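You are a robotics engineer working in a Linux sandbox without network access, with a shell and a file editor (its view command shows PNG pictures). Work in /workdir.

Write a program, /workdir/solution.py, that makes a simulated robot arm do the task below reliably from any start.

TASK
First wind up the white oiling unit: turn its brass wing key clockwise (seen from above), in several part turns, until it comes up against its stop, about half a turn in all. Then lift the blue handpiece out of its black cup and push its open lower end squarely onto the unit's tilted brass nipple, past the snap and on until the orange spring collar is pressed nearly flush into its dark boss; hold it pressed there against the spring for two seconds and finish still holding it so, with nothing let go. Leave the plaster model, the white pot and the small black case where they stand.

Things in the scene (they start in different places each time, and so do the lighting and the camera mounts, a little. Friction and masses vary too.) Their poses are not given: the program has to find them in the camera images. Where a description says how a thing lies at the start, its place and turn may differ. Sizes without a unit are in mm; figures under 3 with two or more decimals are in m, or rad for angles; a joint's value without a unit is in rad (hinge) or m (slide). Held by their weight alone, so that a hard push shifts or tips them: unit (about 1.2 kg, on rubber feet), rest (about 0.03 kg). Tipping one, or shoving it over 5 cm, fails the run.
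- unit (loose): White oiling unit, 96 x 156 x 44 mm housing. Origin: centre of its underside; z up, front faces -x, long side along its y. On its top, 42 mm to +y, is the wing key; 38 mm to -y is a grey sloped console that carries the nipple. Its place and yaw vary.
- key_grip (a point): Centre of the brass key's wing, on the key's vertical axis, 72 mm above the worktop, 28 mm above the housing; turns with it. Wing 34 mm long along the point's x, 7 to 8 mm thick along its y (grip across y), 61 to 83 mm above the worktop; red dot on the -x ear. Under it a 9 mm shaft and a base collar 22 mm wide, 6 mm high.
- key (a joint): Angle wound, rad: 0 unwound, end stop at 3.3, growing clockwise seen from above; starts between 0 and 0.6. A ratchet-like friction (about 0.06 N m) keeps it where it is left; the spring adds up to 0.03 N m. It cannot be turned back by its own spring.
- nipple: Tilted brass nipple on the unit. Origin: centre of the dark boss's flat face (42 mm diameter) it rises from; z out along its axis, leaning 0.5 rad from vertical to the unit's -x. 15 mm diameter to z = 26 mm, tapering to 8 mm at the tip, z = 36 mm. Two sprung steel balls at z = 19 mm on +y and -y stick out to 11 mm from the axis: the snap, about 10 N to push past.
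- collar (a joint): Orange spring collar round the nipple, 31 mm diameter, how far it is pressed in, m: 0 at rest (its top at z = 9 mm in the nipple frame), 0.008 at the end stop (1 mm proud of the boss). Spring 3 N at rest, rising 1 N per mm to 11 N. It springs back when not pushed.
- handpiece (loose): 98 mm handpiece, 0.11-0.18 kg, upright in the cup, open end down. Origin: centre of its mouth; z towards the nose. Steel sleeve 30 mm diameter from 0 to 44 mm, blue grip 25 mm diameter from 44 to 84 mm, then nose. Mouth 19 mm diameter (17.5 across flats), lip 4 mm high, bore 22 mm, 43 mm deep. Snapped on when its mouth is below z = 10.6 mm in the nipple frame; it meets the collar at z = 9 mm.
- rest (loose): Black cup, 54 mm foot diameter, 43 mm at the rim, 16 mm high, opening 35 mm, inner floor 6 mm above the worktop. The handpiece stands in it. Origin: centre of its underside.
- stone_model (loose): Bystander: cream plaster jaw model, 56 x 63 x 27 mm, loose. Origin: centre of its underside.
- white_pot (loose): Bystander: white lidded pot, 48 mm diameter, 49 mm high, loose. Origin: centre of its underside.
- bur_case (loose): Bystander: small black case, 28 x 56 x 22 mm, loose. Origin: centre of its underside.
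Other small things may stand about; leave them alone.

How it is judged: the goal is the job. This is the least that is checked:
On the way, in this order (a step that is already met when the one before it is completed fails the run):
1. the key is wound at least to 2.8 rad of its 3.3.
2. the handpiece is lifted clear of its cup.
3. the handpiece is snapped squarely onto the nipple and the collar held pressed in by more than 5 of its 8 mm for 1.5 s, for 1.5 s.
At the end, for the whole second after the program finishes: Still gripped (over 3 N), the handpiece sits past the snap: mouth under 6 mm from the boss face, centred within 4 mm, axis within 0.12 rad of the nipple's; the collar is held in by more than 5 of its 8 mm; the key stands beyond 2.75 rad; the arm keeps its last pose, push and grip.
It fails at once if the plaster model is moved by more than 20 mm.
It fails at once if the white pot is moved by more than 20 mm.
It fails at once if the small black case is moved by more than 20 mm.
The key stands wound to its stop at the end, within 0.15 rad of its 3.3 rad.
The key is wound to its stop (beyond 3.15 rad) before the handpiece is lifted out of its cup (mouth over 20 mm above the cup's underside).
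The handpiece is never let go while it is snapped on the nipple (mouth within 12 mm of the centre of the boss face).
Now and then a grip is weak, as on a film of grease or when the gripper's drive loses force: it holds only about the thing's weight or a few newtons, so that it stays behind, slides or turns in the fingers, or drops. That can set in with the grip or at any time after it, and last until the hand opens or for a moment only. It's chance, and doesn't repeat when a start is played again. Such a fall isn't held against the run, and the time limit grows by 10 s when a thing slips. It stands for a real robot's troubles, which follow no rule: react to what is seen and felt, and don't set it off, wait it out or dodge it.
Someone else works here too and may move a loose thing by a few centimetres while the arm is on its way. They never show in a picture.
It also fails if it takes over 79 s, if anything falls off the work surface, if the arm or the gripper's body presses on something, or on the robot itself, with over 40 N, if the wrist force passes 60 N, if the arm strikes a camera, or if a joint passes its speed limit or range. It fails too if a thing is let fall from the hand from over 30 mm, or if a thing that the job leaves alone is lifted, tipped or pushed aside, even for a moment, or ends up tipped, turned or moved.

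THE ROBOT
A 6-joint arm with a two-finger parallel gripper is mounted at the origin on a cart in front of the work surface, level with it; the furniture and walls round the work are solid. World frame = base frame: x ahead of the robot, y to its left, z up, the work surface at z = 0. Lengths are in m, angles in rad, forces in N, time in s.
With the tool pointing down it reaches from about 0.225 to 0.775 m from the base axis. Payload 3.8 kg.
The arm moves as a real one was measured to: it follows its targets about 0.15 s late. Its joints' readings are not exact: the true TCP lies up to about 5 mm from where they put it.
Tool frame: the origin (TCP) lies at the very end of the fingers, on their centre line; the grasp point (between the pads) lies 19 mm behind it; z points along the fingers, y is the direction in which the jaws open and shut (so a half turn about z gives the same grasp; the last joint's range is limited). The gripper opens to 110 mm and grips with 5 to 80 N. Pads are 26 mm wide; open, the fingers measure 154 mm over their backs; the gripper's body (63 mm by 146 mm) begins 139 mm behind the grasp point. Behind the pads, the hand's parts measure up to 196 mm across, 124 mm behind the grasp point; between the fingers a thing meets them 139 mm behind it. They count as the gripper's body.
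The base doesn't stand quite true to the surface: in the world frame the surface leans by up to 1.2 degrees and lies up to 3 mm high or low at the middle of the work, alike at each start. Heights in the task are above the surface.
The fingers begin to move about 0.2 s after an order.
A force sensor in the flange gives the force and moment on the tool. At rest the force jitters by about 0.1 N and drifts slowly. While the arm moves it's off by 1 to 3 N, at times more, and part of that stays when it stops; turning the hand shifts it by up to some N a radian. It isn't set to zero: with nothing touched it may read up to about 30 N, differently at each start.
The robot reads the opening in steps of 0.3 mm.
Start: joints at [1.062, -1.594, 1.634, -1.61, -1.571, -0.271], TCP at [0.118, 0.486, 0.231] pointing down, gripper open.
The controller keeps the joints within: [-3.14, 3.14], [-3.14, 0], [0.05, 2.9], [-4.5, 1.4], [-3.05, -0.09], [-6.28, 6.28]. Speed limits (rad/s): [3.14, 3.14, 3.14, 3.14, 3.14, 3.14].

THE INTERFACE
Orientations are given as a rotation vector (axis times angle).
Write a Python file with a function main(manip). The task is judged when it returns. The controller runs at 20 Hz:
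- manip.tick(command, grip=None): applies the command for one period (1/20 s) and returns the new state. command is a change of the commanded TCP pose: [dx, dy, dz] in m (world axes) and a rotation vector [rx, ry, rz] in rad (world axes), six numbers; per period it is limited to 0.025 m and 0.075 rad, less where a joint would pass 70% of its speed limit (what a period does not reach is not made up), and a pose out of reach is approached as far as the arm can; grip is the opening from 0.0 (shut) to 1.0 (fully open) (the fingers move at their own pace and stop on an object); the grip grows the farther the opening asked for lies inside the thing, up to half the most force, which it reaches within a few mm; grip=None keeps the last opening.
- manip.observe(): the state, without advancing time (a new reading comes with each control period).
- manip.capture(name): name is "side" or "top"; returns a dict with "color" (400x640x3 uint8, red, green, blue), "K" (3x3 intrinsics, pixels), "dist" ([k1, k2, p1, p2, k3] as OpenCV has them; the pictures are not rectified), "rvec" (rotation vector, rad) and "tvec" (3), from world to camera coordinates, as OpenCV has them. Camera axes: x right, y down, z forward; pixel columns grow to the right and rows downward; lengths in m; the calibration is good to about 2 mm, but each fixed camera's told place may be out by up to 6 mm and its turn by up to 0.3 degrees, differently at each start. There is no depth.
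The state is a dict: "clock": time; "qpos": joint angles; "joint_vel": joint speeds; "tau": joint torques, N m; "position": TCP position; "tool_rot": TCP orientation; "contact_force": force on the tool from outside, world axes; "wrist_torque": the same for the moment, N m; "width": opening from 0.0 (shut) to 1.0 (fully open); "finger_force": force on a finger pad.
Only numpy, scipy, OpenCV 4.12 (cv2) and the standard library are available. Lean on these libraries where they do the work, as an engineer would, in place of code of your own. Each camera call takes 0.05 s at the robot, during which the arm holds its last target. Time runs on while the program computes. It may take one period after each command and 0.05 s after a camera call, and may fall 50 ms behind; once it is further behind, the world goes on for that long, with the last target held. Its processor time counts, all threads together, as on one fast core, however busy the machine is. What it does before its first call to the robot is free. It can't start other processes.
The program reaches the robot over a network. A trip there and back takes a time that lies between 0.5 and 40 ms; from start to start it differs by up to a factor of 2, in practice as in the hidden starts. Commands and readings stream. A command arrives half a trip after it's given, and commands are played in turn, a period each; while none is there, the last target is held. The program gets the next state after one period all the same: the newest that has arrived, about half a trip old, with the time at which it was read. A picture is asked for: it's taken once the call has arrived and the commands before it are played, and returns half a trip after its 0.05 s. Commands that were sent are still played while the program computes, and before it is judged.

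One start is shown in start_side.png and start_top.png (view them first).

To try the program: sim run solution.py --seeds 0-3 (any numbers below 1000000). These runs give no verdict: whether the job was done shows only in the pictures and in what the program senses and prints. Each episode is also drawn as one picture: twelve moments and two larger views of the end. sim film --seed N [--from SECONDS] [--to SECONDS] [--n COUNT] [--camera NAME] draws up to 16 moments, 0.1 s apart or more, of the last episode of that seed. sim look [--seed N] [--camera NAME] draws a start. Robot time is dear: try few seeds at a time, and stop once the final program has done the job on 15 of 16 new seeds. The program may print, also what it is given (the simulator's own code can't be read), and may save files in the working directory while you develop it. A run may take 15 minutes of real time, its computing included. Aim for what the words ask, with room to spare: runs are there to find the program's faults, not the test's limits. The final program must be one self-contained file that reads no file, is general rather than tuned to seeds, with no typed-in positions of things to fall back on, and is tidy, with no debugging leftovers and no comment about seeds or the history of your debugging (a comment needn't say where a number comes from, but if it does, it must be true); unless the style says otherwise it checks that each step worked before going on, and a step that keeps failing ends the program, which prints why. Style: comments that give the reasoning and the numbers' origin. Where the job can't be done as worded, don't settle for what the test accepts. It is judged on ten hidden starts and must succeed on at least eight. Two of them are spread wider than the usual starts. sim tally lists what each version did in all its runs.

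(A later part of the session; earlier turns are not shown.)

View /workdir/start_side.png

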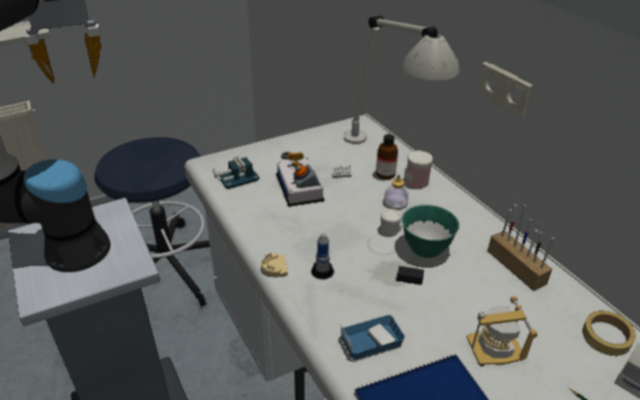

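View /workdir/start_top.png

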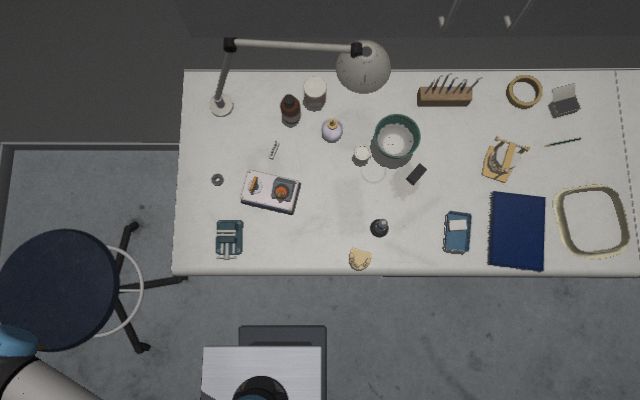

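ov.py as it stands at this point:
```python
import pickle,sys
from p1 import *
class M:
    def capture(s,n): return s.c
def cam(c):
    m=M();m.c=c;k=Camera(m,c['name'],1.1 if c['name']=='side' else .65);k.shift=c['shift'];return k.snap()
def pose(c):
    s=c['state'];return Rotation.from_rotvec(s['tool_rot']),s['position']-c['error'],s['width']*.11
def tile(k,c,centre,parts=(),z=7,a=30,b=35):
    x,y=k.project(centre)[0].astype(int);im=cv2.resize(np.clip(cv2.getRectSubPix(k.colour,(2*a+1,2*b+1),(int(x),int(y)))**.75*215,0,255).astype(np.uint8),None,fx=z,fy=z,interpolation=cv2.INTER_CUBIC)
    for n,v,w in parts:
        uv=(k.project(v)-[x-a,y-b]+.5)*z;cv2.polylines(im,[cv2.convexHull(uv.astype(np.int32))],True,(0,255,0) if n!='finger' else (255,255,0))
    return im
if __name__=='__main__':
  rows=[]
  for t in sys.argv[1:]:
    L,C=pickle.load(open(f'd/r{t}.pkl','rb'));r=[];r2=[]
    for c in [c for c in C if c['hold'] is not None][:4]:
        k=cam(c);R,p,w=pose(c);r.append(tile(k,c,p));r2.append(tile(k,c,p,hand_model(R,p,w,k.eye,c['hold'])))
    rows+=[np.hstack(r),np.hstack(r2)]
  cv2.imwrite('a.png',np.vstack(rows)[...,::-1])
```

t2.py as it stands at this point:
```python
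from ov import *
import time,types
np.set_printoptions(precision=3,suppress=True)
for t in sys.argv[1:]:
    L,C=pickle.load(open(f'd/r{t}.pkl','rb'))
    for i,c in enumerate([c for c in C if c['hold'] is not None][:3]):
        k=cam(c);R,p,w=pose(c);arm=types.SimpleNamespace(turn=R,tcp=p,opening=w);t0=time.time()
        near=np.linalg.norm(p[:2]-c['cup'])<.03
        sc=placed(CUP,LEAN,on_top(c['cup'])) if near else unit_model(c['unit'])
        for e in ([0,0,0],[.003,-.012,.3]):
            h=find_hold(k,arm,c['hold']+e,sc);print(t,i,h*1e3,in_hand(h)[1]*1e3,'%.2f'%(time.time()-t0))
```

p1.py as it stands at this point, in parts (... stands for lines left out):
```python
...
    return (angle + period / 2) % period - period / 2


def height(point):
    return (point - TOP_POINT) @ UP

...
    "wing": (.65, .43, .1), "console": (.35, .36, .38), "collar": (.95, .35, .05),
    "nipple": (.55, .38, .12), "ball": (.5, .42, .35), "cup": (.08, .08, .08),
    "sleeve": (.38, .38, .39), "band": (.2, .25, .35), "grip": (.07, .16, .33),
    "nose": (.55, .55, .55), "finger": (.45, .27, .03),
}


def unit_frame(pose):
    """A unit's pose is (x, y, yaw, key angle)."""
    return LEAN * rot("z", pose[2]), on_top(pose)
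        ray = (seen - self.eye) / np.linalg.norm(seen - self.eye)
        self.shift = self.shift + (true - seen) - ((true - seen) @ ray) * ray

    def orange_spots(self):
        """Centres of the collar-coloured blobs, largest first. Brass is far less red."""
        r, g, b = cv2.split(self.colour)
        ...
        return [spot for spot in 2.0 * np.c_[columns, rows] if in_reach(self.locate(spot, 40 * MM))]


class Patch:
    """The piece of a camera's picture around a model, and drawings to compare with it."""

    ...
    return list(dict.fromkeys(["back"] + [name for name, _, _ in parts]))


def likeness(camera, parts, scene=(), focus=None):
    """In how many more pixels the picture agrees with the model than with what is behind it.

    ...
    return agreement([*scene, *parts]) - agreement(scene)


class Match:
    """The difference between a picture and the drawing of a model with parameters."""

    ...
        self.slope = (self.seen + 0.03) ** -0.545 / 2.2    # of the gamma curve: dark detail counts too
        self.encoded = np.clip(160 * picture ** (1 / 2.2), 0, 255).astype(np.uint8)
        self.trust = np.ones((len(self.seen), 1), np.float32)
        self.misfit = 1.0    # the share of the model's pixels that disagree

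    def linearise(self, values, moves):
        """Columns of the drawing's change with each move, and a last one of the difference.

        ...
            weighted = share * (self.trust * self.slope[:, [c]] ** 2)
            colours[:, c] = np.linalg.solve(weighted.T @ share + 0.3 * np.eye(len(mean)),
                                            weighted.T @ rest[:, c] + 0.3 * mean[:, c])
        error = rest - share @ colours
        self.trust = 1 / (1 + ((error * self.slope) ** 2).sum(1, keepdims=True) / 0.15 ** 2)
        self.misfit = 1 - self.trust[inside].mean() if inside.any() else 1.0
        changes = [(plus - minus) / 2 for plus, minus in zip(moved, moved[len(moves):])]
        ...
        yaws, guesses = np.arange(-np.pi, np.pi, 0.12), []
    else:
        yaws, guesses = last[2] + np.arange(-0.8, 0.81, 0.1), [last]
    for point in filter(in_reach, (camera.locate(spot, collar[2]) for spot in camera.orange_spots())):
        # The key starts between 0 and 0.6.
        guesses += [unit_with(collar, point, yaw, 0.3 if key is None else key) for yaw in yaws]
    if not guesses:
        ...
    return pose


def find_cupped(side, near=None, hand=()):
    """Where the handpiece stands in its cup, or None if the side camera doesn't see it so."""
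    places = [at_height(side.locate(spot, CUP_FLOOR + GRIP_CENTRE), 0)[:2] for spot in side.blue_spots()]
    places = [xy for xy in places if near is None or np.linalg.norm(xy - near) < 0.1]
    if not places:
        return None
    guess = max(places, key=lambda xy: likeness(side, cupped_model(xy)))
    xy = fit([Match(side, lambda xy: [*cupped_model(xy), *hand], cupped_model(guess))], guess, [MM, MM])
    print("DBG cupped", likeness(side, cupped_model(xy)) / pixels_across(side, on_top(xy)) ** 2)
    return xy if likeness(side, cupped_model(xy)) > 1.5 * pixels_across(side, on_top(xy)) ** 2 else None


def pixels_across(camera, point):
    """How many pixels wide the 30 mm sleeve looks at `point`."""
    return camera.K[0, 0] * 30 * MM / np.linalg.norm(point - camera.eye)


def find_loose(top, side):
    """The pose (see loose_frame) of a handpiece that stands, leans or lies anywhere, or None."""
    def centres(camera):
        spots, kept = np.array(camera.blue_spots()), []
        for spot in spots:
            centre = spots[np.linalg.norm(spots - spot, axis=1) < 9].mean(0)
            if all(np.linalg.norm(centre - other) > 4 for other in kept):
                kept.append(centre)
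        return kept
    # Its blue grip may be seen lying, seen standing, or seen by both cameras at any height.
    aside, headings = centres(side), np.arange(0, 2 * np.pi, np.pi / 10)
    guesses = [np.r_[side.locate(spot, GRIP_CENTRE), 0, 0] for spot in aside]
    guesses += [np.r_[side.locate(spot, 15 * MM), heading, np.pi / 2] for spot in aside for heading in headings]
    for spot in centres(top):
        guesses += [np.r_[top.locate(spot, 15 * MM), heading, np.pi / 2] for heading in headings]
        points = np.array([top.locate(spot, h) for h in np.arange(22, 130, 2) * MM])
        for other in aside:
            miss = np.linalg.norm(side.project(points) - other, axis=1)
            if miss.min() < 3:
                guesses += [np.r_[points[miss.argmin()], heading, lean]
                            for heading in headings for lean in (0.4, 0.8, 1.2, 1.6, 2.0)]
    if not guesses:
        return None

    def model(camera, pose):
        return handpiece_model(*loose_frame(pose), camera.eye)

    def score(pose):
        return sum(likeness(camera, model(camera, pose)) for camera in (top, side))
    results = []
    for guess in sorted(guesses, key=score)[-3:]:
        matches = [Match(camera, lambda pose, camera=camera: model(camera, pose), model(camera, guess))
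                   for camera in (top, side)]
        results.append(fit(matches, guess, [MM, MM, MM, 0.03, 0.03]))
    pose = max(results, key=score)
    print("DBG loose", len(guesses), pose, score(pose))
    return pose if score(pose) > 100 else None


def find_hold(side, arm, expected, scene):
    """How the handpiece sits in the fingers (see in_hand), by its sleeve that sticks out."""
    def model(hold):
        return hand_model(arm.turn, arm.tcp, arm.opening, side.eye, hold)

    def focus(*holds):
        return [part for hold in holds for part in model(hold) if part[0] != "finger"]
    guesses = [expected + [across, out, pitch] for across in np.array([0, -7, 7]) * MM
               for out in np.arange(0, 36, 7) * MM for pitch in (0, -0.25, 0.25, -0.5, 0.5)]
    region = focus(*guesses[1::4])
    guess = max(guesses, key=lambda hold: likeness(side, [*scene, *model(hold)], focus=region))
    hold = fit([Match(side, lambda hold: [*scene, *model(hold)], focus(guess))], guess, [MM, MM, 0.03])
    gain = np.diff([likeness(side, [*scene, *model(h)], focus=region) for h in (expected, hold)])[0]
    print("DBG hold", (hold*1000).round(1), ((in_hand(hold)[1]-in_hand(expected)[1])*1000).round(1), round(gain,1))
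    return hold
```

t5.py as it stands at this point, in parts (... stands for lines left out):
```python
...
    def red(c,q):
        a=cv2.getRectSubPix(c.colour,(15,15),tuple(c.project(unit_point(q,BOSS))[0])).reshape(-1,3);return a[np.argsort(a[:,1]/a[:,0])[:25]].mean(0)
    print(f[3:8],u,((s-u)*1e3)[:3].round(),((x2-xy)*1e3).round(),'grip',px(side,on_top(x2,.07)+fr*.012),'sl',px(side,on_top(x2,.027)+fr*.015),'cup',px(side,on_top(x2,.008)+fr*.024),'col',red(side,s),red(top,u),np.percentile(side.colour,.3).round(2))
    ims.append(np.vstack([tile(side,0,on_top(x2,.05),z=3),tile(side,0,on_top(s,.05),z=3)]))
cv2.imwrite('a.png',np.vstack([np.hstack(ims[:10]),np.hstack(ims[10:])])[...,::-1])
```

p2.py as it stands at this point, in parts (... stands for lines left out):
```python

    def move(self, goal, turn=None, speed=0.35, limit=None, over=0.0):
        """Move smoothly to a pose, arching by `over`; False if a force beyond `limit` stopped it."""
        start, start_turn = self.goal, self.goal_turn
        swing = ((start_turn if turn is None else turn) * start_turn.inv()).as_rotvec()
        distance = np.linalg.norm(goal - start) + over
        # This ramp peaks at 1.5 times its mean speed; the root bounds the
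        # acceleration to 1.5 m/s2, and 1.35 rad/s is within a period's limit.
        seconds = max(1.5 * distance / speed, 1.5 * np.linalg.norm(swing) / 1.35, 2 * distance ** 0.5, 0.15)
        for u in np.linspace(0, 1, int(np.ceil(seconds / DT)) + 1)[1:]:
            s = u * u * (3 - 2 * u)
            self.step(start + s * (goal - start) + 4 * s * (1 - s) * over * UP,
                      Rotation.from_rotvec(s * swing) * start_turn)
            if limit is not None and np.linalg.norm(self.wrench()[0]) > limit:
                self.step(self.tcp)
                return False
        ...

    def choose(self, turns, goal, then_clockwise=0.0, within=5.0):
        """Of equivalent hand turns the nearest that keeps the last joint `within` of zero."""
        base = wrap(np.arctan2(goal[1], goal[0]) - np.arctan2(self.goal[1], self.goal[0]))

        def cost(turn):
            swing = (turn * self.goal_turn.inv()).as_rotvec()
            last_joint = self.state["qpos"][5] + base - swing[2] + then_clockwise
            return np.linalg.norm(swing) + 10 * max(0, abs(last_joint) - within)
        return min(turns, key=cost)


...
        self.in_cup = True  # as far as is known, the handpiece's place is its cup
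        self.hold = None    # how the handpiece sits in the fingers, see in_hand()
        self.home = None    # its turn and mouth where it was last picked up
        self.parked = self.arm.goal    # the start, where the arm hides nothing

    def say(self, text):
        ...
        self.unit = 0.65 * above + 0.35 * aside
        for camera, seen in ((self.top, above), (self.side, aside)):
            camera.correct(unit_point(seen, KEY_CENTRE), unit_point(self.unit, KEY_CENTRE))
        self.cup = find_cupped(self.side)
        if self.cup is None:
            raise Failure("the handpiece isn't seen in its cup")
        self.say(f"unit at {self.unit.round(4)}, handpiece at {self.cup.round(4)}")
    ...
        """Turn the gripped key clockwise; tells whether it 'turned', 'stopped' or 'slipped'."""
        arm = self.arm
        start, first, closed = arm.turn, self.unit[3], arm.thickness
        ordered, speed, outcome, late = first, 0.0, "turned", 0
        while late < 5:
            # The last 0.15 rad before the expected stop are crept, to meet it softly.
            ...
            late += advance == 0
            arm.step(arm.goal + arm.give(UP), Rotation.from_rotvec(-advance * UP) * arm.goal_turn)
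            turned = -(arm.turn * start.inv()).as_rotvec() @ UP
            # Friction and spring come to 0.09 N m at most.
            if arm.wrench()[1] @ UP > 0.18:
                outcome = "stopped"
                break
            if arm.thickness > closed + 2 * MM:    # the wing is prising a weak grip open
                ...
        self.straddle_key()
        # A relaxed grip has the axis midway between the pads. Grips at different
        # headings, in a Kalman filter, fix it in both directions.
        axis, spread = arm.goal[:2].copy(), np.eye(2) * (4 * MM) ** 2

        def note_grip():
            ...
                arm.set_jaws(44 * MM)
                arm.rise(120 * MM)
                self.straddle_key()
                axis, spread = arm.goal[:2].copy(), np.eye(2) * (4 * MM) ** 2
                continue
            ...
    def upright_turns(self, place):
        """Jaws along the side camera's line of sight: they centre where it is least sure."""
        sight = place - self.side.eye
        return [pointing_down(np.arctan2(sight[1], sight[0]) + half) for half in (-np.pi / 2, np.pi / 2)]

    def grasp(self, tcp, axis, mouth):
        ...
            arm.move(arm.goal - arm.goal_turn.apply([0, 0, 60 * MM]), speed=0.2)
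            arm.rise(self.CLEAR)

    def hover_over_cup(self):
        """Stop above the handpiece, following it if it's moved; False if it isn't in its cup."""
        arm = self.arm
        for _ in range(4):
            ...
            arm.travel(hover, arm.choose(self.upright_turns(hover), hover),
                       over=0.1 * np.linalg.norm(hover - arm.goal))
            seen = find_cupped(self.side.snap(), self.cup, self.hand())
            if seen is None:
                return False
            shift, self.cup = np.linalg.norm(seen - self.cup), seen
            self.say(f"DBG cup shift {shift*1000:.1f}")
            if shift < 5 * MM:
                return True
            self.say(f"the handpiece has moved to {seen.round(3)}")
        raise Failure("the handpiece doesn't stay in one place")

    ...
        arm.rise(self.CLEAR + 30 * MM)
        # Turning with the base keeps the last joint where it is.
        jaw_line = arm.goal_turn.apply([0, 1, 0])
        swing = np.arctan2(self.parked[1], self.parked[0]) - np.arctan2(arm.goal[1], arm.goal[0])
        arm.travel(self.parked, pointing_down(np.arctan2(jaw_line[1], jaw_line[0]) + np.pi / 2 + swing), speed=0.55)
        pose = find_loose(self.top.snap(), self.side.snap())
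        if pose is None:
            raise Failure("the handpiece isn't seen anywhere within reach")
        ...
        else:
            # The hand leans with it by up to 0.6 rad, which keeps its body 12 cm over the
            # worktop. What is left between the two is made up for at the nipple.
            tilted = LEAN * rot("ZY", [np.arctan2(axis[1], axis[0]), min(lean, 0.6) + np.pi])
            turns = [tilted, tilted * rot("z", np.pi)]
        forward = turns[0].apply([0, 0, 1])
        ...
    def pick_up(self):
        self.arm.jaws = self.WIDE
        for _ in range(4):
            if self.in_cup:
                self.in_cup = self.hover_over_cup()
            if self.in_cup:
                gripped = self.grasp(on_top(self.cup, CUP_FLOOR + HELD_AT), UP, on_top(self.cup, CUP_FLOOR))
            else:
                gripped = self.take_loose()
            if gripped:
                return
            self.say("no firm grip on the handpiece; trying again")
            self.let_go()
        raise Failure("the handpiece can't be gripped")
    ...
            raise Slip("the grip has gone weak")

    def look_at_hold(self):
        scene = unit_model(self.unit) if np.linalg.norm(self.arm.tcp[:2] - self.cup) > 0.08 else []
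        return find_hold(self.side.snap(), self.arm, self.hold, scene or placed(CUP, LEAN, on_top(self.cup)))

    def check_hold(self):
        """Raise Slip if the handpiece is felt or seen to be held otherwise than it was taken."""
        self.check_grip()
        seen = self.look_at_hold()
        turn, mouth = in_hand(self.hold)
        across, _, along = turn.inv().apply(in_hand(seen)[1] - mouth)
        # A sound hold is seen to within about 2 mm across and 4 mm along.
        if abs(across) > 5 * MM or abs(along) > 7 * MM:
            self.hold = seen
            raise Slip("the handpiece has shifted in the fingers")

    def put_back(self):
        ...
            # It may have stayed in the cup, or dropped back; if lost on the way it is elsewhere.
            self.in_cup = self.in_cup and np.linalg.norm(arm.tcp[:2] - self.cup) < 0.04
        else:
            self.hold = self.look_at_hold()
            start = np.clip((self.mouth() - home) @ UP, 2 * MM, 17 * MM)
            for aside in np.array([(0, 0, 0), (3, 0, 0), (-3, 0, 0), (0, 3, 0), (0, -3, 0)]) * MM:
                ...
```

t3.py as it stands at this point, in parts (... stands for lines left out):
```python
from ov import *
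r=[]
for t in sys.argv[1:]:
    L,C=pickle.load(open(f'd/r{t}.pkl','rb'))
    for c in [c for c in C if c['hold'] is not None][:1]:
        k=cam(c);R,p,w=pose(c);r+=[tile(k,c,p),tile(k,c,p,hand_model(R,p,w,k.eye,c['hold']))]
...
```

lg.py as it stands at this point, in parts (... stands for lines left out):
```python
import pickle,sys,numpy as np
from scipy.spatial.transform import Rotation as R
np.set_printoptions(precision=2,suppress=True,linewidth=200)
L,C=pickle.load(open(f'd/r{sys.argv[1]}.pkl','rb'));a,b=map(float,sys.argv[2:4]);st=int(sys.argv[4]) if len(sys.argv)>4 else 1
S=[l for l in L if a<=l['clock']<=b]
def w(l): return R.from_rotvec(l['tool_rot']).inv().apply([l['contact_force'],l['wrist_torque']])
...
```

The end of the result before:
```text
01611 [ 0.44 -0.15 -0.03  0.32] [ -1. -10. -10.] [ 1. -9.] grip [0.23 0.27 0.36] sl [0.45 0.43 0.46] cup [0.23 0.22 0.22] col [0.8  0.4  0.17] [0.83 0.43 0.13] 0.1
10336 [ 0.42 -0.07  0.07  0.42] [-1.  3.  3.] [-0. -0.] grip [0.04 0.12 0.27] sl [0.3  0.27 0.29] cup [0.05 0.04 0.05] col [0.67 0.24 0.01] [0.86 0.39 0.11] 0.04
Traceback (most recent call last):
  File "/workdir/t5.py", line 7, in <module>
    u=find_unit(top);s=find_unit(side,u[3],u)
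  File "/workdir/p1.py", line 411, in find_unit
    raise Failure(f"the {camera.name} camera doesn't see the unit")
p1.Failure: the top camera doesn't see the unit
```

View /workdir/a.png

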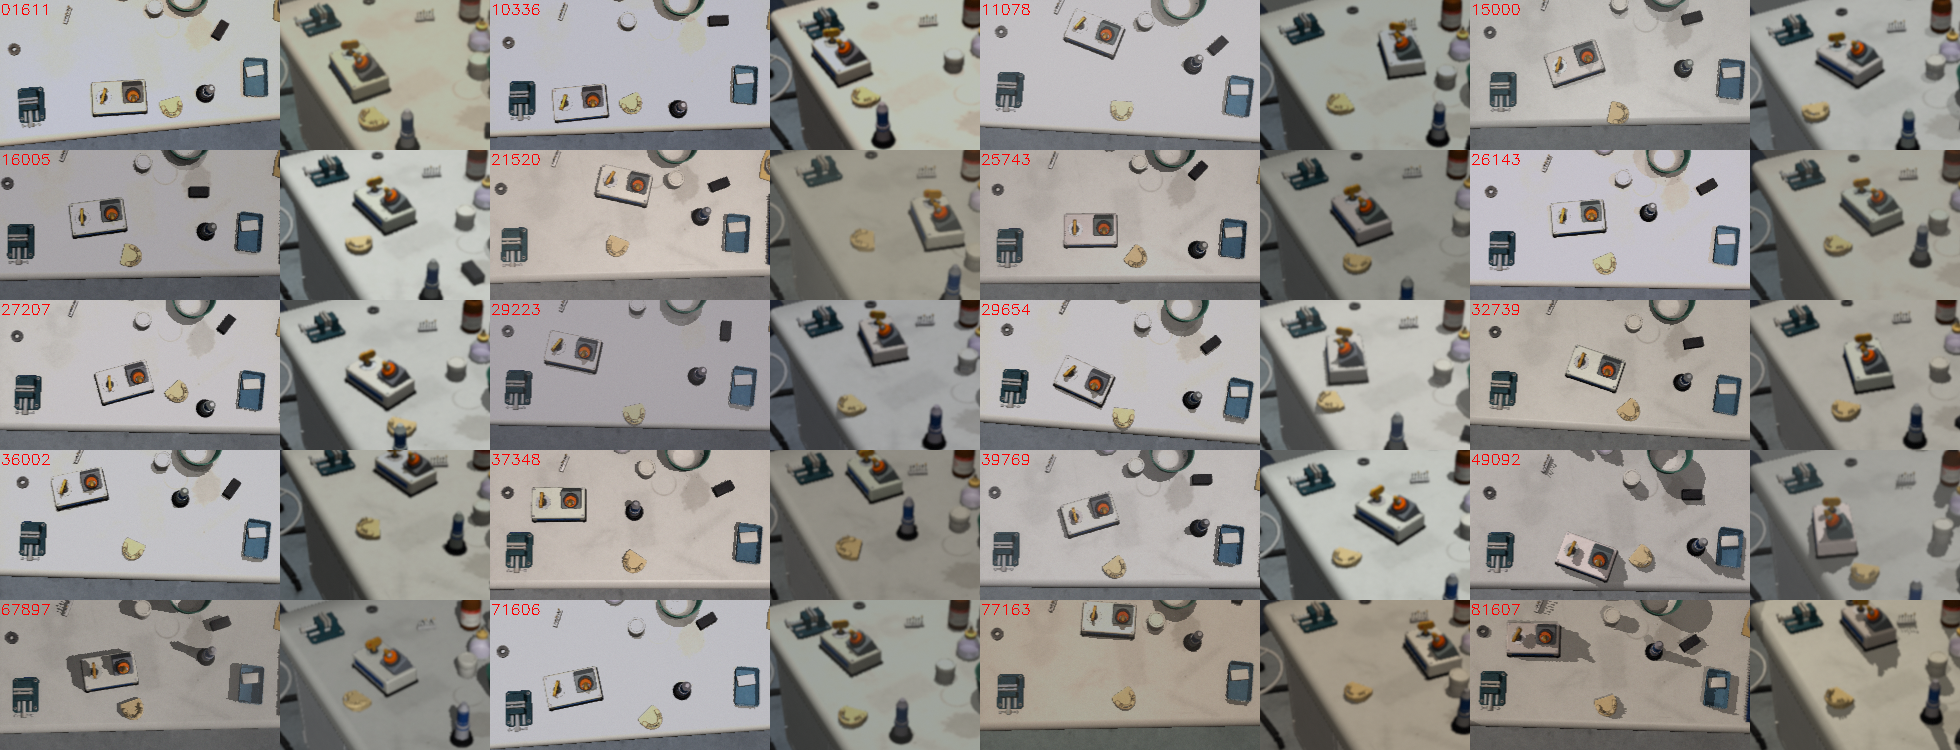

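```bash
cd /workdir; python3 - <<'E'
s=open('p1.py').read()
i=s.index("    def orange_spots(");j=s.index("class Patch:")
s=s[:i]+'''    # Colours are told by differences between channels, which a hazy lens alters least.

    def orange_spots(self):
        """The pixels within reach that are most like the collar. Brass and the fingers are yellower."""
        r, g, b = cv2.split(self.colour)
        orange = cv2.GaussianBlur(np.clip(np.minimum((r - g) - 0.9 * (g - b), g - b), 0, None), (0, 0), 3.5)
        rows, columns = np.nonzero((orange == cv2.dilate(orange, np.ones((15, 15)))) & (orange > 0.01))
        spots = np.c_[columns, rows].astype(float)[np.argsort(-orange[rows, columns])]
        return [spot for spot in spots if in_reach(self.locate(spot, BOSS[2]))][:2]

    def blue_spots(self):
        """Pixels within reach, a few apart, in patches of blue (not teal) no wider than the grip."""
        r, g, b = cv2.split(cv2.GaussianBlur(self.colour, (0, 0), 1))
        mask = ((b - r > 0.07) & (b - g > 0.45 * (b - r))).astype(np.uint8)
        mask = cv2.morphologyEx(mask, cv2.MORPH_TOPHAT, np.ones((21, 21), np.uint8))
        rows, columns = np.nonzero(cv2.erode(mask, np.ones((5, 5)))[::2, ::2])
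        return [spot for spot in 2.0 * np.c_[columns, rows] if in_reach(self.locate(spot, 40 * MM))]


'''+s[j:]
s=s.replace("for point in filter(in_reach, (camera.locate(spot, collar[2]) for spot in camera.orange_spots())):\n","for spot in camera.orange_spots():\n        point = camera.locate(spot, collar[2])\n")
i=s.index("def likeness(");j=s.index("class Match:")
s=s[:i]+'''def likeness(camera, parts, scene=(), focus=None, shadows=False):
    """In how many more pixels the picture agrees with the model than with what is behind it.

    Behind it are the parts in `scene` and bare worktop; all have their rough colours.
    With `shadows`, grey where white is drawn is taken for shadow and proves nothing.
    """
    patch, names = Patch(camera, focus or parts, 1, 2), part_names([*scene, *parts])
    colours = np.array([PALETTE[name.split()[0]] for name in names], np.float32)
    seen = camera.colour[patch.window]
    # Each model has a part that is all but black in one channel: the rest there is haze.
    haze = np.clip(np.percentile(seen.min(2), 3) - 0.05, 0, 0.35)
    seen = (seen - haze) / (1 - haze)

    def agreement(drawn):
        drawn = cv2.resize(colours[patch.draw(drawn, names)], (patch.w, patch.h),
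                           interpolation=cv2.INTER_AREA) if drawn else np.ones_like(seen)
        error = seen - drawn
        grey = error.mean(2)
        hue = ((error - grey[..., None]) ** 2).sum(2)
        if shadows:
            grey = np.where(grey < 0, np.minimum(seen.mean(2) - np.minimum(drawn.mean(2), 0.3), 0), grey)
        # Brightness is left more freedom than hue, because the lighting changes it.
        return (1 / (1 + (grey / 0.2) ** 2 + hue / 0.1 ** 2)).sum()
    return agreement([*scene, *parts]) - agreement(scene)


'''+s[j:]
open('p1.py','w').write(s)
s=open('t5.py').read()
s=s.replace("    ims.append(","    c=find_cupped(side);print('     found',None if c is None else (c-x2)*1e3,len(side.blue_spots()),len(top.blue_spots()),len(top.orange_spots()),len(side.orange_spots()))\n    ims.append(")
open('t5.py','w').write(s)
E
export OMP_NUM_THREADS=1 OPENBLAS_NUM_THREADS=1; python3 t5.py | paste - - - | sed 's/DBG cupped \(.....\)[0-9]*/\1/'
```

View /workdir/a.png

```text
01611 [ 0.44 -0.15 -0.03  0.32] [  0. -10.  -5.] [ 1. -9.] grip [0.23 0.27 0.36] sl [0.45 0.43 0.46] cup [0.23 0.22 0.22] col [0.8  0.4  0.17] [0.78 0.39 0.13] 0.1	2.169	     found [-0.03 -0.02] 497 284 2 2
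10336 [ 0.42 -0.07  0.07  0.42] [-1.  3.  3.] [-0. -0.] grip [0.04 0.12 0.27] sl [0.3  0.27 0.29] cup [0.05 0.04 0.05] col [0.67 0.24 0.01] [0.83 0.38 0.11] 0.04	2.275	     found [-0.02  0.06] 261 44 1 2
11078 [ 0.62 -0.12 -0.32  0.35] [-5. -9. -4.] [-5. -8.] grip [0.04 0.13 0.29] sl [0.4  0.39 0.4 ] cup [0.05 0.04 0.05] col [0.73 0.25 0.  ] [0.95 0.5  0.29] 0.04	2.324	     found [-0.02 -0.02] 217 0 1 2
15000 [ 0.52 -0.1   0.3   0.57] [-8. -4. -6.] [-8. -4.] grip [0.05 0.14 0.31] sl [0.37 0.39 0.38] cup [0.06 0.06 0.07] col [0.79 0.3  0.01] [1.03 0.51 0.28] 0.06	2.343	     found [-0.02 -0.01] 57 45 1 2
16005 [ 0.51 -0.11  0.13  0.1 ] [-7.  0. -5.] [-7.  0.] grip [0.15 0.19 0.3 ] sl [0.29 0.3  0.3 ] cup [0.11 0.11 0.12] col [0.82 0.37 0.07] [0.92 0.43 0.12] 0.05	2.161	     found [-0.01 -0.02] 67 1700 1 1
21520 [ 0.61 -0.22 -0.25  0.36] [-2.  3.  1.] [-2.  2.] grip [0.25 0.34 0.54] sl [0.51 0.53 0.56] cup [0.24 0.24 0.25] col [1.01 0.47 0.2 ] [0.97 0.48 0.25] 0.13	2.317	     found [-0.04 -0.02] 82 21 1 2
25743 [ 0.49 -0.12  0.01  0.04] [-3. -8.  3.] [-3. -9.] grip [0.04 0.17 0.38] sl [0.4  0.41 0.41] cup [0.06 0.06 0.07] col [0.84 0.3  0.  ] [0.94 0.46 0.24] 0.05	2.357	     found [0.01 0.01] 61 5 1 2
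26143 [ 0.53 -0.12  0.11  0.3 ] [-2.  1. -0.] [-2.  0.] grip [0.25 0.28 0.37] sl [0.43 0.43 0.45] cup [0.26 0.26 0.26] col [0.8  0.43 0.21] [0.77 0.41 0.14] 0.07	2.303	     found [0.   0.02] 420 19 1 2
27207 [ 0.48 -0.17  0.28  0.17] [-7. -4.  4.] [-5. -4.] grip [0.03 0.11 0.23] sl [0.31 0.33 0.33] cup [0.04 0.04 0.05] col [0.78 0.3  0.  ] [0.9  0.41 0.12] 0.04	2.254	     found [-0.04  0.09] 53 0 1 1
29223 [ 0.55 -0.06 -0.18  0.47] [ 5.  4. -9.] [2. 4.] grip [0.03 0.12 0.27] sl [0.38 0.36 0.39] cup [0.05 0.05 0.06] col [0.7  0.27 0.01] [0.95 0.54 0.29] 0.04	2.389	     found [0.05 0.07] 241 0 1 2
29654 [ 0.48 -0.1  -0.35  0.4 ] [-15.  -2.   9.] [-13.  -2.] grip [0.21 0.25 0.35] sl [0.36 0.37 0.38] cup [0.21 0.21 0.21] col [0.88 0.4  0.15] [0.85 0.37 0.11] 0.1	2.224	     found [0.03 0.01] 53 7 1 1
32739 [ 0.52 -0.16 -0.27  0.04] [-3.  1. -0.] [-3. -3.] grip [0.04 0.11 0.24] sl [0.3  0.32 0.34] cup [0.04 0.05 0.05] col [0.8  0.29 0.  ] [1.04 0.45 0.15] 0.05	2.334	     found [-0.    0.01] 63 7 2 2
36002 [ 0.59 -0.03  0.25  0.56] [ 3. -2. -2.] [ 4. -1.] grip [0.03 0.13 0.29] sl [0.28 0.3  0.3 ] cup [0.05 0.05 0.06] col [0.65 0.24 0.  ] [0.85 0.37 0.11] 0.04	2.367	     found [0.04 0.1 ] 305 0 1 2
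37348 [ 0.57 -0.    0.01  0.09] [ -4. -14.   2.] [ -3. -13.] grip [0.06 0.2  0.43] sl [0.41 0.41 0.45] cup [0.07 0.08 0.08] col [0.87 0.34 0.  ] [0.97 0.46 0.16] 0.06	2.107	     found [-0.01 -0.01] 97 2 2 2
39769 [ 0.55 -0.13  0.29  0.02] [-16. -17.  -6.] [-15. -13.] grip [0.05 0.17 0.36] sl [0.34 0.34 0.36] cup [0.06 0.06 0.07] col [0.82 0.31 0.  ] [1.   0.5  0.28] 0.05	2.386	     found [-0.   -0.01] 78 89 1 2
49092 [ 0.42 -0.14 -0.33  0.1 ] [9. 5. 5.] [9. 4.] grip [0.52 0.52 0.52] sl [0.32 0.32 0.33] cup [0.27 0.27 0.27] col [0.84 0.41 0.21] [0.85 0.36 0.11] 0.1	2.518	     found [-149.63  -15.28] 287 1 2 2
67897 [ 0.5  -0.14  0.14  0.05] [ 0. -2. -0.] [-0. -1.] grip [0.1  0.3  0.65] sl [0.84 0.84 0.9 ] cup [0.1  0.1  0.12] col [1.21 0.5  0.  ] [1.03 0.48 0.15] 0.08	0.918	     found None 102 70 1 2
71606 [ 0.48 -0.05  0.13  0.44] [ 1. -6.  1.] [ 3. -8.] grip [0.2  0.25 0.36] sl [0.37 0.35 0.37] cup [0.2 0.2 0.2] col [0.86 0.39 0.13] [0.88 0.42 0.12] 0.07	2.225	     found [-0.03 -0.07] 337 0 2 2
77163 [ 0.64 -0.18 -0.1   0.13] [ -2. -12.  -2.] [ -1. -11.] grip [0.04 0.15 0.32] sl [0.38 0.38 0.41] cup [0.05 0.05 0.06] col [0.73 0.27 0.  ] [0.87 0.43 0.26] 0.04	2.667	     found [-0.    0.06] 60 35 2 2
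81607 [ 0.59 -0.01  0.01  0.48] [-9. -0.  5.] [-6. -2.] grip [0.05 0.17 0.35] sl [0.39 0.38 0.42] cup [0.05 0.05 0.06] col [0.67 0.25 0.01] [0.87 0.38 0.13] 0.05	2.534	     found [0.01 0.04] 57 1 1 2
```

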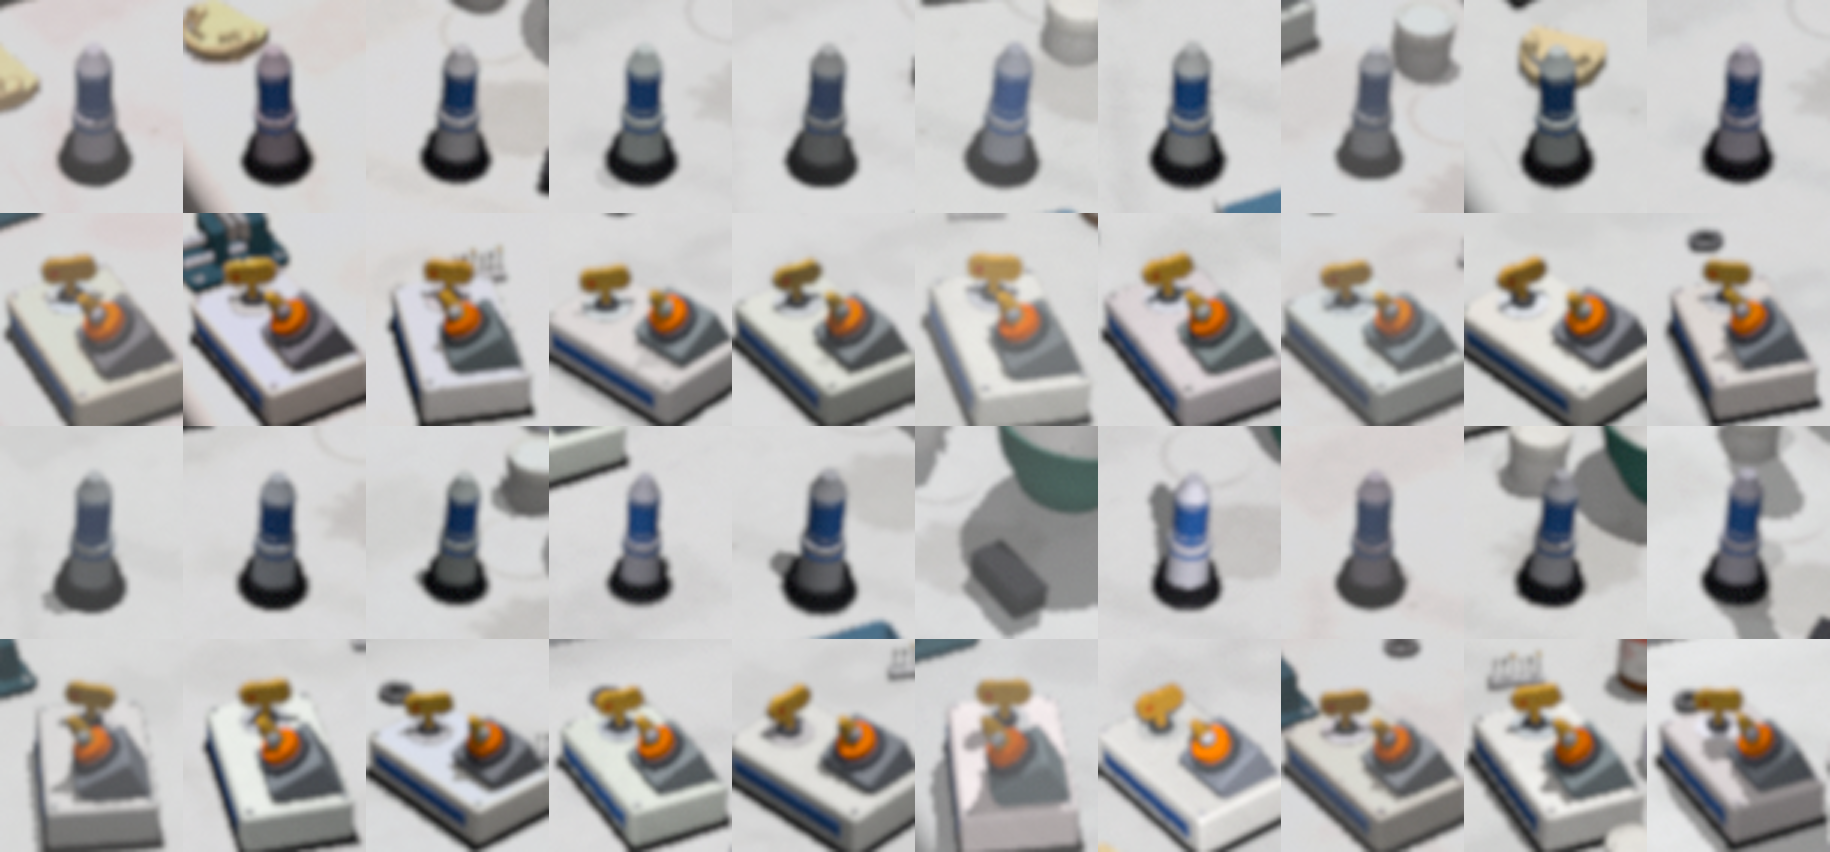

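```bash
cd /workdir; python3 - <<'E'
s=open('p1.py').read()
i=s.index("    # Colours are told by");j=s.index("class Patch:")
s=s[:i]+'''    def spots(self, strength, least, count):
        """The pixels, within reach, of the `count` highest peaks of a map of the picture."""
        strength = cv2.GaussianBlur(np.clip(strength, 0, None), (0, 0), 3)
        rows, columns = np.nonzero((strength == cv2.dilate(strength, np.ones((9, 9)))) & (strength > least))
        spots = np.c_[columns, rows].astype(float)[np.argsort(-strength[rows, columns])]
        return [spot for spot in spots if in_reach(self.locate(spot, 50 * MM))][:count]

    # Colours are told by differences between channels, which a hazy lens alters least.

    def orange(self):
        """How much each pixel is like the collar. Brass and the fingers are yellower."""
        r, g, b = cv2.split(self.colour)
        return np.minimum((r - g) - 0.9 * (g - b), g - b)

    def blue(self):
        """How blue (not teal) each pixel is, in patches no wider than the handpiece's grip."""
        r, g, b = cv2.split(cv2.GaussianBlur(self.colour, (0, 0), 1))
        blue = np.clip(np.minimum(b - r, 2 * (b - g)), 0, None)
        return cv2.morphologyEx(blue, cv2.MORPH_TOPHAT, np.ones((21, 21), np.uint8))


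'''+s[j:]
s=s.replace("for spot in camera.orange_spots():","for spot in camera.spots(camera.orange(), 0.01, 2):")
s=s.replace('''    "nose": (.55, .55, .55), "finger": (.45, .27, .03),
}''','''    "nose": (.55, .55, .55), "finger": (.45, .27, .03),
}
# Lit from the camera's side, the handpiece is about twice as bright.
BRIGHT_PALETTE = {**PALETTE, "sleeve": (.8, .8, .82), "band": (.4, .5, .7), "grip": (.12, .33, .66),
                  "nose": (.95, .95, .95)}''')
i=s.index("def likeness(");j=s.index("class Match:")
s=s[:i]+'''def likeness(camera, parts, focus=None, shadows=False):
    """In how many more pixels the picture agrees with the model's rough colours than with bare worktop.

    With `shadows`, grey where white is drawn is taken for a shadow and proves nothing.
    """
    patch, names = Patch(camera, focus or parts, 1, 2), part_names(parts)
    seen = camera.colour[patch.window]
    # Each model has a part that is all but black in one channel: the rest there is haze.
    haze = np.clip(np.percentile(seen.min(2), 3) - 0.05, 0, 0.35)
    seen = (seen - haze) / (1 - haze)

    def agreement(drawn):
        error = seen - drawn
        grey = error.mean(2)
        hue = ((error - grey[..., None]) ** 2).sum(2)
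        if shadows:
            grey = np.where(grey < 0, np.minimum(seen.mean(2) - np.minimum(drawn.mean(2), 0.3), 0), grey)
        # Brightness is left more freedom than hue, because the lighting changes it.
        return (1 / (1 + (grey / 0.2) ** 2 + hue / 0.1 ** 2)).sum()

    labels, scores = patch.draw(parts, names), []
    for palette in (PALETTE, BRIGHT_PALETTE) if "grip" in names else (PALETTE,):
        colours = np.array([palette[name.split()[0]] for name in names], np.float32)
        scores.append(agreement(cv2.resize(colours[labels], (patch.w, patch.h), interpolation=cv2.INTER_AREA)))
    return max(scores) - agreement(np.ones_like(seen))


'''+s[j:]
s=s.replace('''        self.misfit = 1.0    # the share of the model's pixels that disagree
''','''        self.misfit = 1.0    # the share of the model's pixels that disagree
        self.colours = {}    # of the parts, relative to the worktop's
''').replace('''        error = rest - share @ colours
''','''        self.colours = dict(zip(names[1:], np.clip(colours, 0, None) ** (1 / 2.2)))
        error = rest - share @ colours
''')
s=s[:s.index("def find_cupped(")]+'''def find_cupped(side, near=None, hand=()):
    """Where the handpiece stands in its cup, or None if the side camera doesn't see it so."""
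    places = [at_height(side.locate(spot, CUP_FLOOR + GRIP_CENTRE), 0)[:2]
              for spot in side.spots(side.blue(), 0.025, 30)]
    places = [xy for xy in places if near is None or np.linalg.norm(xy - near) < 0.1]
    for guess in sorted(places, key=lambda xy: -likeness(side, cupped_model(xy)))[:3]:
        match = Match(side, lambda xy: [*cupped_model(xy), *hand], cupped_model(guess))
        xy = fit([match], guess, [MM, MM])
        grip, sleeve, cup = (match.colours[name] for name in ("grip", "sleeve", "cup"))
        print("DBG cupped", grip.round(2), sleeve.round(2), cup.round(2), round(match.misfit, 2))
        # Blue over grey over black, as nothing else here is.
        if (grip[2] - grip[0] > 0.06 and np.ptp(sleeve) < 0.12 and np.ptp(cup) < 0.12
                and cup.mean() < min(0.45, sleeve.mean() - 0.05) and match.misfit < 0.3):
            return xy
    return None


def find_loose(top, side, blue_before):
    """The pose (see loose_frame) of a handpiece that stands, leans or lies anywhere, or None.

    Its grip is a patch of blue that isn't in `blue_before`, the cameras' first pictures.
    """
    above, aside = (camera.spots(camera.blue() - cv2.dilate(before, None), 0.025, 3)
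                    for camera, before in zip((top, side), blue_before))
    # It may be seen standing, seen lying, or seen by both cameras at any height.
    headings = np.arange(0, 2 * np.pi, np.pi / 10)
    guesses = [np.r_[side.locate(spot, GRIP_CENTRE), 0, 0] for spot in aside]
    for camera, spots in ((top, above), (side, aside)):
        guesses += [np.r_[camera.locate(spot, 15 * MM), heading, np.pi / 2] for spot in spots for heading in headings]
    for spot in above:
        points = np.array([top.locate(spot, h) for h in np.arange(22, 170, 2) * MM])
        for other in aside:
            miss = np.linalg.norm(side.project(points) - other, axis=1)
            if miss.min() < 3:
                guesses += [np.r_[points[miss.argmin()], heading, lean]
                            for heading in headings for lean in (0.4, 0.8, 1.2, 1.6, 2.0)]
    if not guesses:
        return None

    def model(camera, pose):
        return handpiece_model(*loose_frame(pose), camera.eye)

    def score(pose):
        return sum(likeness(camera, model(camera, pose)) for camera in (top, side))
    poses = []
    for guess in sorted(guesses, key=score)[-3:]:
        matches = [Match(camera, lambda pose, camera=camera: model(camera, pose), model(camera, guess))
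                   for camera in (top, side)]
        poses.append(fit(matches, guess, [MM, MM, MM, 0.03, 0.03]))
    pose = max(poses, key=score)
    print("DBG loose", len(guesses), pose.round(4), score(pose))
    # The handpiece covers some 350 pixels in each picture.
    return pose if score(pose) > 100 else None


def find_hold(side, arm, expected, scene):
    """How the handpiece sits in the fingers (see in_hand), by the sleeve that sticks out.

    Also returns in how many more pixels that agrees with the picture than `expected` does.
    """
    def model(hold):
        return [*scene, *hand_model(arm.turn, arm.tcp, arm.opening, side.eye, hold)]

    def focus(*holds):
        return [part for hold in holds for part in model(hold)[len(scene):] if part[0] != "finger"]
    # It slides out, or swings about the pads' middle, some 15 mm behind the tips.
    guesses = [expected + [across + 15 * MM * np.sin(pitch), out, pitch] for across in np.array([0, -5, 5]) * MM
               for out in np.arange(0, 36, 7) * MM for pitch in (0, -0.25, 0.25, -0.5, 0.5)]
    region = focus(*guesses[1::4])

    def score(hold):
        # The hand's shadow is as grey as the sleeve, and often right behind it.
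        return likeness(side, model(hold), region, shadows=True)
    guess = max(guesses, key=score)
    hold = fit([Match(side, model, focus(guess))], guess, [MM, MM, 0.03])
    print("DBG hold", (hold*1000).round(1), ((in_hand(hold)[1]-in_hand(expected)[1])*1000).round(1), round(score(hold) - score(expected),1))
    return hold, score(hold) - score(expected)
'''
open('p1.py','w').write(s)

s=open('p2.py').read()
s=s.replace('''        start, start_turn = self.goal, self.goal_turn
        swing = ((start_turn if turn is None else turn) * start_turn.inv()).as_rotvec()
        distance = np.linalg.norm(goal - start) + over
''','''        start, start_turn = self.goal, self.goal_turn
        turn = start_turn if turn is None else turn
        # A long way is gone round the base, because a straight one may pass too near it.
        sweep = bearing(goal) - bearing(start) if np.linalg.norm(goal - start) > 0.15 else 0.0
        shift = rot("z", -sweep).apply(goal) - start
        swing = (rot("z", -sweep) * turn * start_turn.inv()).as_rotvec()
        distance = np.hypot(np.linalg.norm(shift), sweep * np.hypot(*(start + shift / 2)[:2])) + over
        rotation = max(np.linalg.norm(swing), np.linalg.norm(swing + [0, 0, sweep]))
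''').replace("1.5 * np.linalg.norm(swing) / 1.35","1.5 * rotation / 1.35").replace('''            self.step(start + s * (goal - start) + 4 * s * (1 - s) * over * UP,
                      Rotation.from_rotvec(s * swing) * start_turn)
''','''            self.step(rot("z", s * sweep).apply(start + s * shift) + 4 * s * (1 - s) * over * UP,
                      rot("z", s * sweep) * Rotation.from_rotvec(s * swing) * start_turn)
''')
i=s.index("        base = wrap(");j=s.index("        return min(turns, key=cost)")
s=s[:i]+'''        sweep = bearing(goal) - bearing(self.goal)

        def cost(turn):
            swing = (rot("z", -sweep) * turn * self.goal_turn.inv()).as_rotvec()
            last_joint = self.state["qpos"][5] - swing[2] + then_clockwise
            return (np.linalg.norm(swing) + np.linalg.norm(swing + [0, 0, sweep])
                    + 20 * max(0, abs(last_joint) - within))
'''+s[j:]
s=s.replace("swing = np.arctan2(self.parked[1], self.parked[0]) - np.arctan2(arm.goal[1], arm.goal[0])\n        arm.travel(self.parked, pointing_down(np.arctan2(jaw_line[1], jaw_line[0]) + np.pi / 2 + swing), speed=0.55)\n        pose = find_loose(self.top.snap(), self.side.snap())",
'''yaw = bearing(jaw_line) + np.pi / 2 + bearing(self.parked) - bearing(arm.goal)
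        arm.travel(self.parked, pointing_down(yaw), speed=0.55)
        cup = find_cupped(self.side.snap(), self.cup)
        if cup is not None:
            self.cup, self.in_cup = cup, True
            return self.take_from_cup()
        pose = find_loose(self.top.snap(), self.side, self.blue_before)''')
s=s.replace("np.arctan2(sight[1], sight[0])","bearing(sight)").replace("np.arctan2(axis[1], axis[0])","bearing(axis)")
s=s.replace('''        self.cup = find_cupped(self.side)
''','''        self.blue_before = self.top.blue(), self.side.blue()
        self.cup = find_cupped(self.side)
''').replace("        self.parked =","        self.blue_before = None\n        self.parked =")
s=s.replace('''    def hover_over_cup(self):
        """Stop above the handpiece, following it if it's moved; False if it isn't in its cup."""''','''    def take_from_cup(self):
        """Stop above the handpiece, following it if it's moved, and grip it along its length."""''')
s=s.replace('''            if seen is None:
                return False
            shift''','''            if seen is None:
                self.in_cup = False
                return False
            shift''').replace('''            if shift < 5 * MM:
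                return True
''','''            if shift < 5 * MM:
                return self.grasp(on_top(self.cup, CUP_FLOOR + HELD_AT), UP, on_top(self.cup, CUP_FLOOR))
''')
i=s.index("            if self.in_cup:\n                self.in_cup = self.hover");j=s.index('            self.say("no firm')
s=s[:i]+'''            if self.take_from_cup() if self.in_cup else self.take_loose():
                return
'''+s[j:]
s=s.replace('"no firm grip on the handpiece; trying again"','"the handpiece isn\'t gripped; trying again"')
s=s.replace('''        scene = unit_model(self.unit) if np.linalg.norm(self.arm.tcp[:2] - self.cup) > 0.08 else []
        return find_hold(self.side.snap(), self.arm, self.hold, scene or placed(CUP, LEAN, on_top(self.cup)))

    def check_hold(self):''','''        """Take up the hold that is seen, if it clearly differs from the known one; True if so."""
        near_cup = np.linalg.norm(self.arm.tcp[:2] - self.cup) < 0.08
        scene = placed(CUP, LEAN, on_top(self.cup)) if near_cup else unit_model(self.unit)
        seen, gain = find_hold(self.side.snap(), self.arm, self.hold, scene)
        turn, mouth = in_hand(self.hold)
        across, _, along = turn.inv().apply(in_hand(seen)[1] - mouth)
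        # A sound hold is seen to within about 2 mm across and 5 mm along.
        shifted = gain > 15 and (abs(across) > 4.5 * MM or abs(along) > 7 * MM)
        if shifted:
            self.hold = seen
        return shifted

    def check_hold(self):''')
i=s.index("        seen = self.look_at_hold()");j=s.index('            raise Slip("the handpiece has shifted')
s=s[:i]+"        if self.look_at_hold():\n"+s[j:]
s=s.replace("self.hold = self.look_at_hold()","self.look_at_hold()")
s=s.replace("np.eye(2) * (4 * MM) ** 2","np.eye(2) * (5 * MM) ** 2")
s=s.replace('''            # Friction and spring come to 0.09 N m at most.
            if arm.wrench()[1] @ UP > 0.18:
''','''            # The stop shows as a jump above the drag of friction and spring (about
            # 0.09 N m) and of the sensor's error. The unit stays put at 0.35 N m.
            drag.append(arm.wrench()[1] @ UP)
            jump = drag[-1] - (np.median(drag[-15:]) if len(drag) > 8 else 0.15)
            if drag[-1] > 0.35 or (jump > 0.1 and first + turned > KEY_STOP - 0.12):
''').replace('ordered, speed, outcome, late = first, 0.0, "turned", 0','ordered, speed, outcome, late, drag = first, 0.0, "turned", 0, []')
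open('p2.py','w').write(s)
s=open('p1.py').read()
i=s.index("def wrap(");j=s.index("def height(")
s=s[:i]+'''def bearing(vector):
    return np.arctan2(vector[1], vector[0])


'''+s[j:]
open('p1.py','w').write(s)
E
cat > rec.py <<'E'

_main=main
HOOK=globals().get('HOOK')
def main(manip):
    import pickle,traceback,os
    tag='%05d'%(abs(manip.observe()['contact_force'][0])*1e4%1e5);print('log',tag)
    f=open(f'd/r{tag}.pks','wb',buffering=0)
    class R:
        def observe(s): return manip.observe()
        def tick(s,c,g=None):
            if HOOK: g=HOOK(s.job,g)
            st=manip.tick(c,g);f.write(pickle.dumps(('L',dict(st,g=g))));return st
        def capture(s,n):
            c=manip.capture(n);j=s.job
            f.write(pickle.dumps(('C',dict(c,name=n,state=j.arm.state,error=j.arm.error.copy(),shift=getattr(j,n).shift.copy(),unit=None if j.unit is None else j.unit.copy(),cup=j.cup,hold=j.hold))));return c
    r=R();i0=Job.__init__
    def init(s,m): r.job=s;i0(s,m)
    Job.__init__=init
    try: _main(r)
    finally: Job.__init__=i0
E
cat > ld.py <<'E'
import pickle,os
def load(t):
    if not os.path.exists(f'd/r{t}.pks'): return pickle.load(open(f'd/r{t}.pkl','rb'))
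    f=open(f'd/r{t}.pks','rb');D={'L':[],'C':[]}
    try:
        while 1: k,v=pickle.load(f);D[k].append(v)
    except Exception: pass
    return D['L'],D['C']
E
sed -i "s/pickle.load(open(f'd\/r{t}.pkl','rb'))/load(t)/; s/pickle.load(open(f'd\/r{sys.argv\[1\]}.pkl','rb'))/load(sys.argv[1])/; 1i from ld import load" ov.py lg.py t2.py t3.py
sed -i 's/,len(side.blue_spots()).*$/)/' t5.py
cat > t2.py <<'E'
from ov import *
import time,types
np.set_printoptions(precision=3,suppress=True)
for t in sys.argv[1:]:
    L,C=load(t)
    for i,c in enumerate([c for c in C if c['hold'] is not None][:2]):
        k=cam(c);R,p,w=pose(c);arm=types.SimpleNamespace(turn=R,tcp=p,opening=w);t0=time.time()
        near=np.linalg.norm(p[:2]-c['cup'])<.03
        sc=placed(CUP,LEAN,on_top(c['cup'])) if near else unit_model(c['unit'])
        for e in ([0,0,0],[0,-.012,0],[.003,0,.2]):
            find_hold(k,arm,c['hold']+e,sc)
        print(t,i,time.time()-t0)
E
export OMP_NUM_THREADS=1 OPENBLAS_NUM_THREADS=1; python3 t5.py | cut -c1-80 | grep -E "DBG|found" | paste - -; python3 t2.py 31598 06896 01541 28165
```

```text
DBG cupped [0.53 0.58 0.63] [0.41 0.45 0.49] [0.11 0.1  0.1 ] 0.09	     found [-171.68 -192.87]
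DBG cupped [0.03 0.12 0.26] [0.29 0.26 0.28] [0.07 0.07 0.07] 0.07	     found [0.01 0.  ]
DBG cupped [0.02 0.13 0.27] [0.36 0.35 0.36] [0.07 0.07 0.08] 0.08	     found [-0.01 -0.03]
DBG cupped [0.07 0.16 0.32] [0.37 0.39 0.39] [0.08 0.08 0.09] 0.06	     found [-0.02  0.01]
DBG cupped [0.15 0.2  0.3 ] [0.29 0.3  0.3 ] [0.13 0.14 0.14] 0.06	     found [-0.02 -0.  ]
DBG cupped [0.26 0.34 0.53] [0.5  0.51 0.55] [0.26 0.26 0.26] 0.07	     found [ 0.   -0.04]
DBG cupped [0.05 0.18 0.37] [0.38 0.39 0.39] [0.08 0.08 0.09] 0.07	     found [0.01 0.06]
DBG cupped [0.25 0.29 0.37] [0.43 0.43 0.44] [0.27 0.26 0.26] 0.06	     found [-0.03 -0.02]
DBG cupped [0.   0.11 0.23] [0.31 0.32 0.32] [0.08 0.08 0.09] 0.09	     found [0. 0.]
DBG cupped [0.   0.13 0.27] [0.36 0.35 0.38] [0.06 0.05 0.07] 0.08	     found [-0.03 -0.06]
DBG cupped [0.22 0.27 0.36] [0.36 0.37 0.38] [0.22 0.22 0.22] 0.08	     found [0.01 0.  ]
DBG cupped [0.03 0.12 0.26] [0.32 0.33 0.35] [0.08 0.08 0.09] 0.07	     found [-0.    0.02]
DBG cupped [0.53 0.57 0.63] [0.48 0.52 0.56] [0.13 0.13 0.13] 0.25	     found [-309.49 -266.04]
DBG cupped [0.07 0.21 0.42] [0.4  0.4  0.43] [0.09 0.09 0.1 ] 0.09	     found [-0.01 -0.02]
DBG cupped [0.05 0.16 0.32] [0.3  0.3  0.31] [0.09 0.09 0.1 ] 0.11	     found [-0.01 -0.03]
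DBG cupped [0.28 0.35 0.51] [0.54 0.55 0.56] [0.26 0.26 0.27] 0.09	     found [-149.15   -9.61]
DBG cupped [0.62 0.62 0.65] [0.63 0.63 0.67] [0.61 0.62 0.65] 0.1	DBG cupped [0.56 0.59 0.63] [0.66 0.68 0.71] [0.22 0.22 0.23] 0.28
     found [-281.57  319.96]	DBG cupped [0.52 0.56 0.62] [0.49 0.52 0.58] [0.14 0.15 0.15] 0.11
     found [-208.   -212.41]	DBG cupped [0.05 0.15 0.31] [0.36 0.36 0.38] [0.07 0.06 0.07] 0.1
     found [-0.01 -0.08]	DBG cupped [0.07 0.18 0.36] [0.38 0.37 0.4 ] [0.07 0.07 0.07] 0.09
     found [-0.01 -0.  ]	
DBG hold [-1.6 -0.  62.1] [ 1.1  0.  -0.1] -11.0
DBG hold [-1.6  0.4 61.3] [ 1.1  0.  12.3] -19.1
DBG hold [-1.6  0.2 59.3] [-10.8   0.    1. ] 21.3
31598 0 1.6706900596618652
DBG hold [ -4.1   3.9 147.4] [2.4 0.  3.4] -51.0
DBG hold [ -4.5   2.4 133.2] [ 1.4  0.  14. ] -41.1
DBG hold [ -4.3   4.  140.5] [-9.9  0.   4.5] -41.1
31598 1 2.10618257522583
DBG hold [  1.4  -2.9 -47.7] [-0.7  0.  -2.9] -6.5
DBG hold [  1.4  -2.9 -45.5] [-0.7  0.   9.1] 7.3
DBG hold [  1.3  -2.3 -43.7] [-12.5   0.   -1.4] 36.3
06896 0 1.7365448474884033
DBG hold [ 1.2  3.9 -4.4] [1.  0.  3.9] 2.5
DBG hold [ 1.2  4.  -4.4] [ 1.  0. 16.] 10.9
DBG hold [ 1.2  3.9 -3.9] [-10.8   0.    4.8] 29.2
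06896 1 1.7042839527130127
DBG hold [-1.7 -5.3 64.3] [ 1.1  0.  -5.3] -5.0
DBG hold [-1.7 -5.1 65.8] [1.2 0.  6.8] -14.3
DBG hold [-1.7 -5.2 63.2] [-10.7   0.   -4.5] 24.0
01541 0 1.5835764408111572
DBG hold [-0.2 -2.6 41.2] [ 1.6  0.  -2.6] -7.3
DBG hold [-0.2 -1.9 41. ] [ 1.7  0.  10. ] 28.0
DBG hold [-0.2 -2.  44.2] [-10.1   0.   -1.2] 39.2
01541 1 1.7400414943695068
DBG hold [  1.   -6.5 -47.8] [-1.1  0.  -6.5] 9.5
DBG hold [  1.   -6.8 -46.2] [-1.   0.   5.1] -7.9
DBG hold [  1.   -6.9 -46.3] [-12.9   0.   -6. ] 31.5
28165 0 1.613358736038208
```

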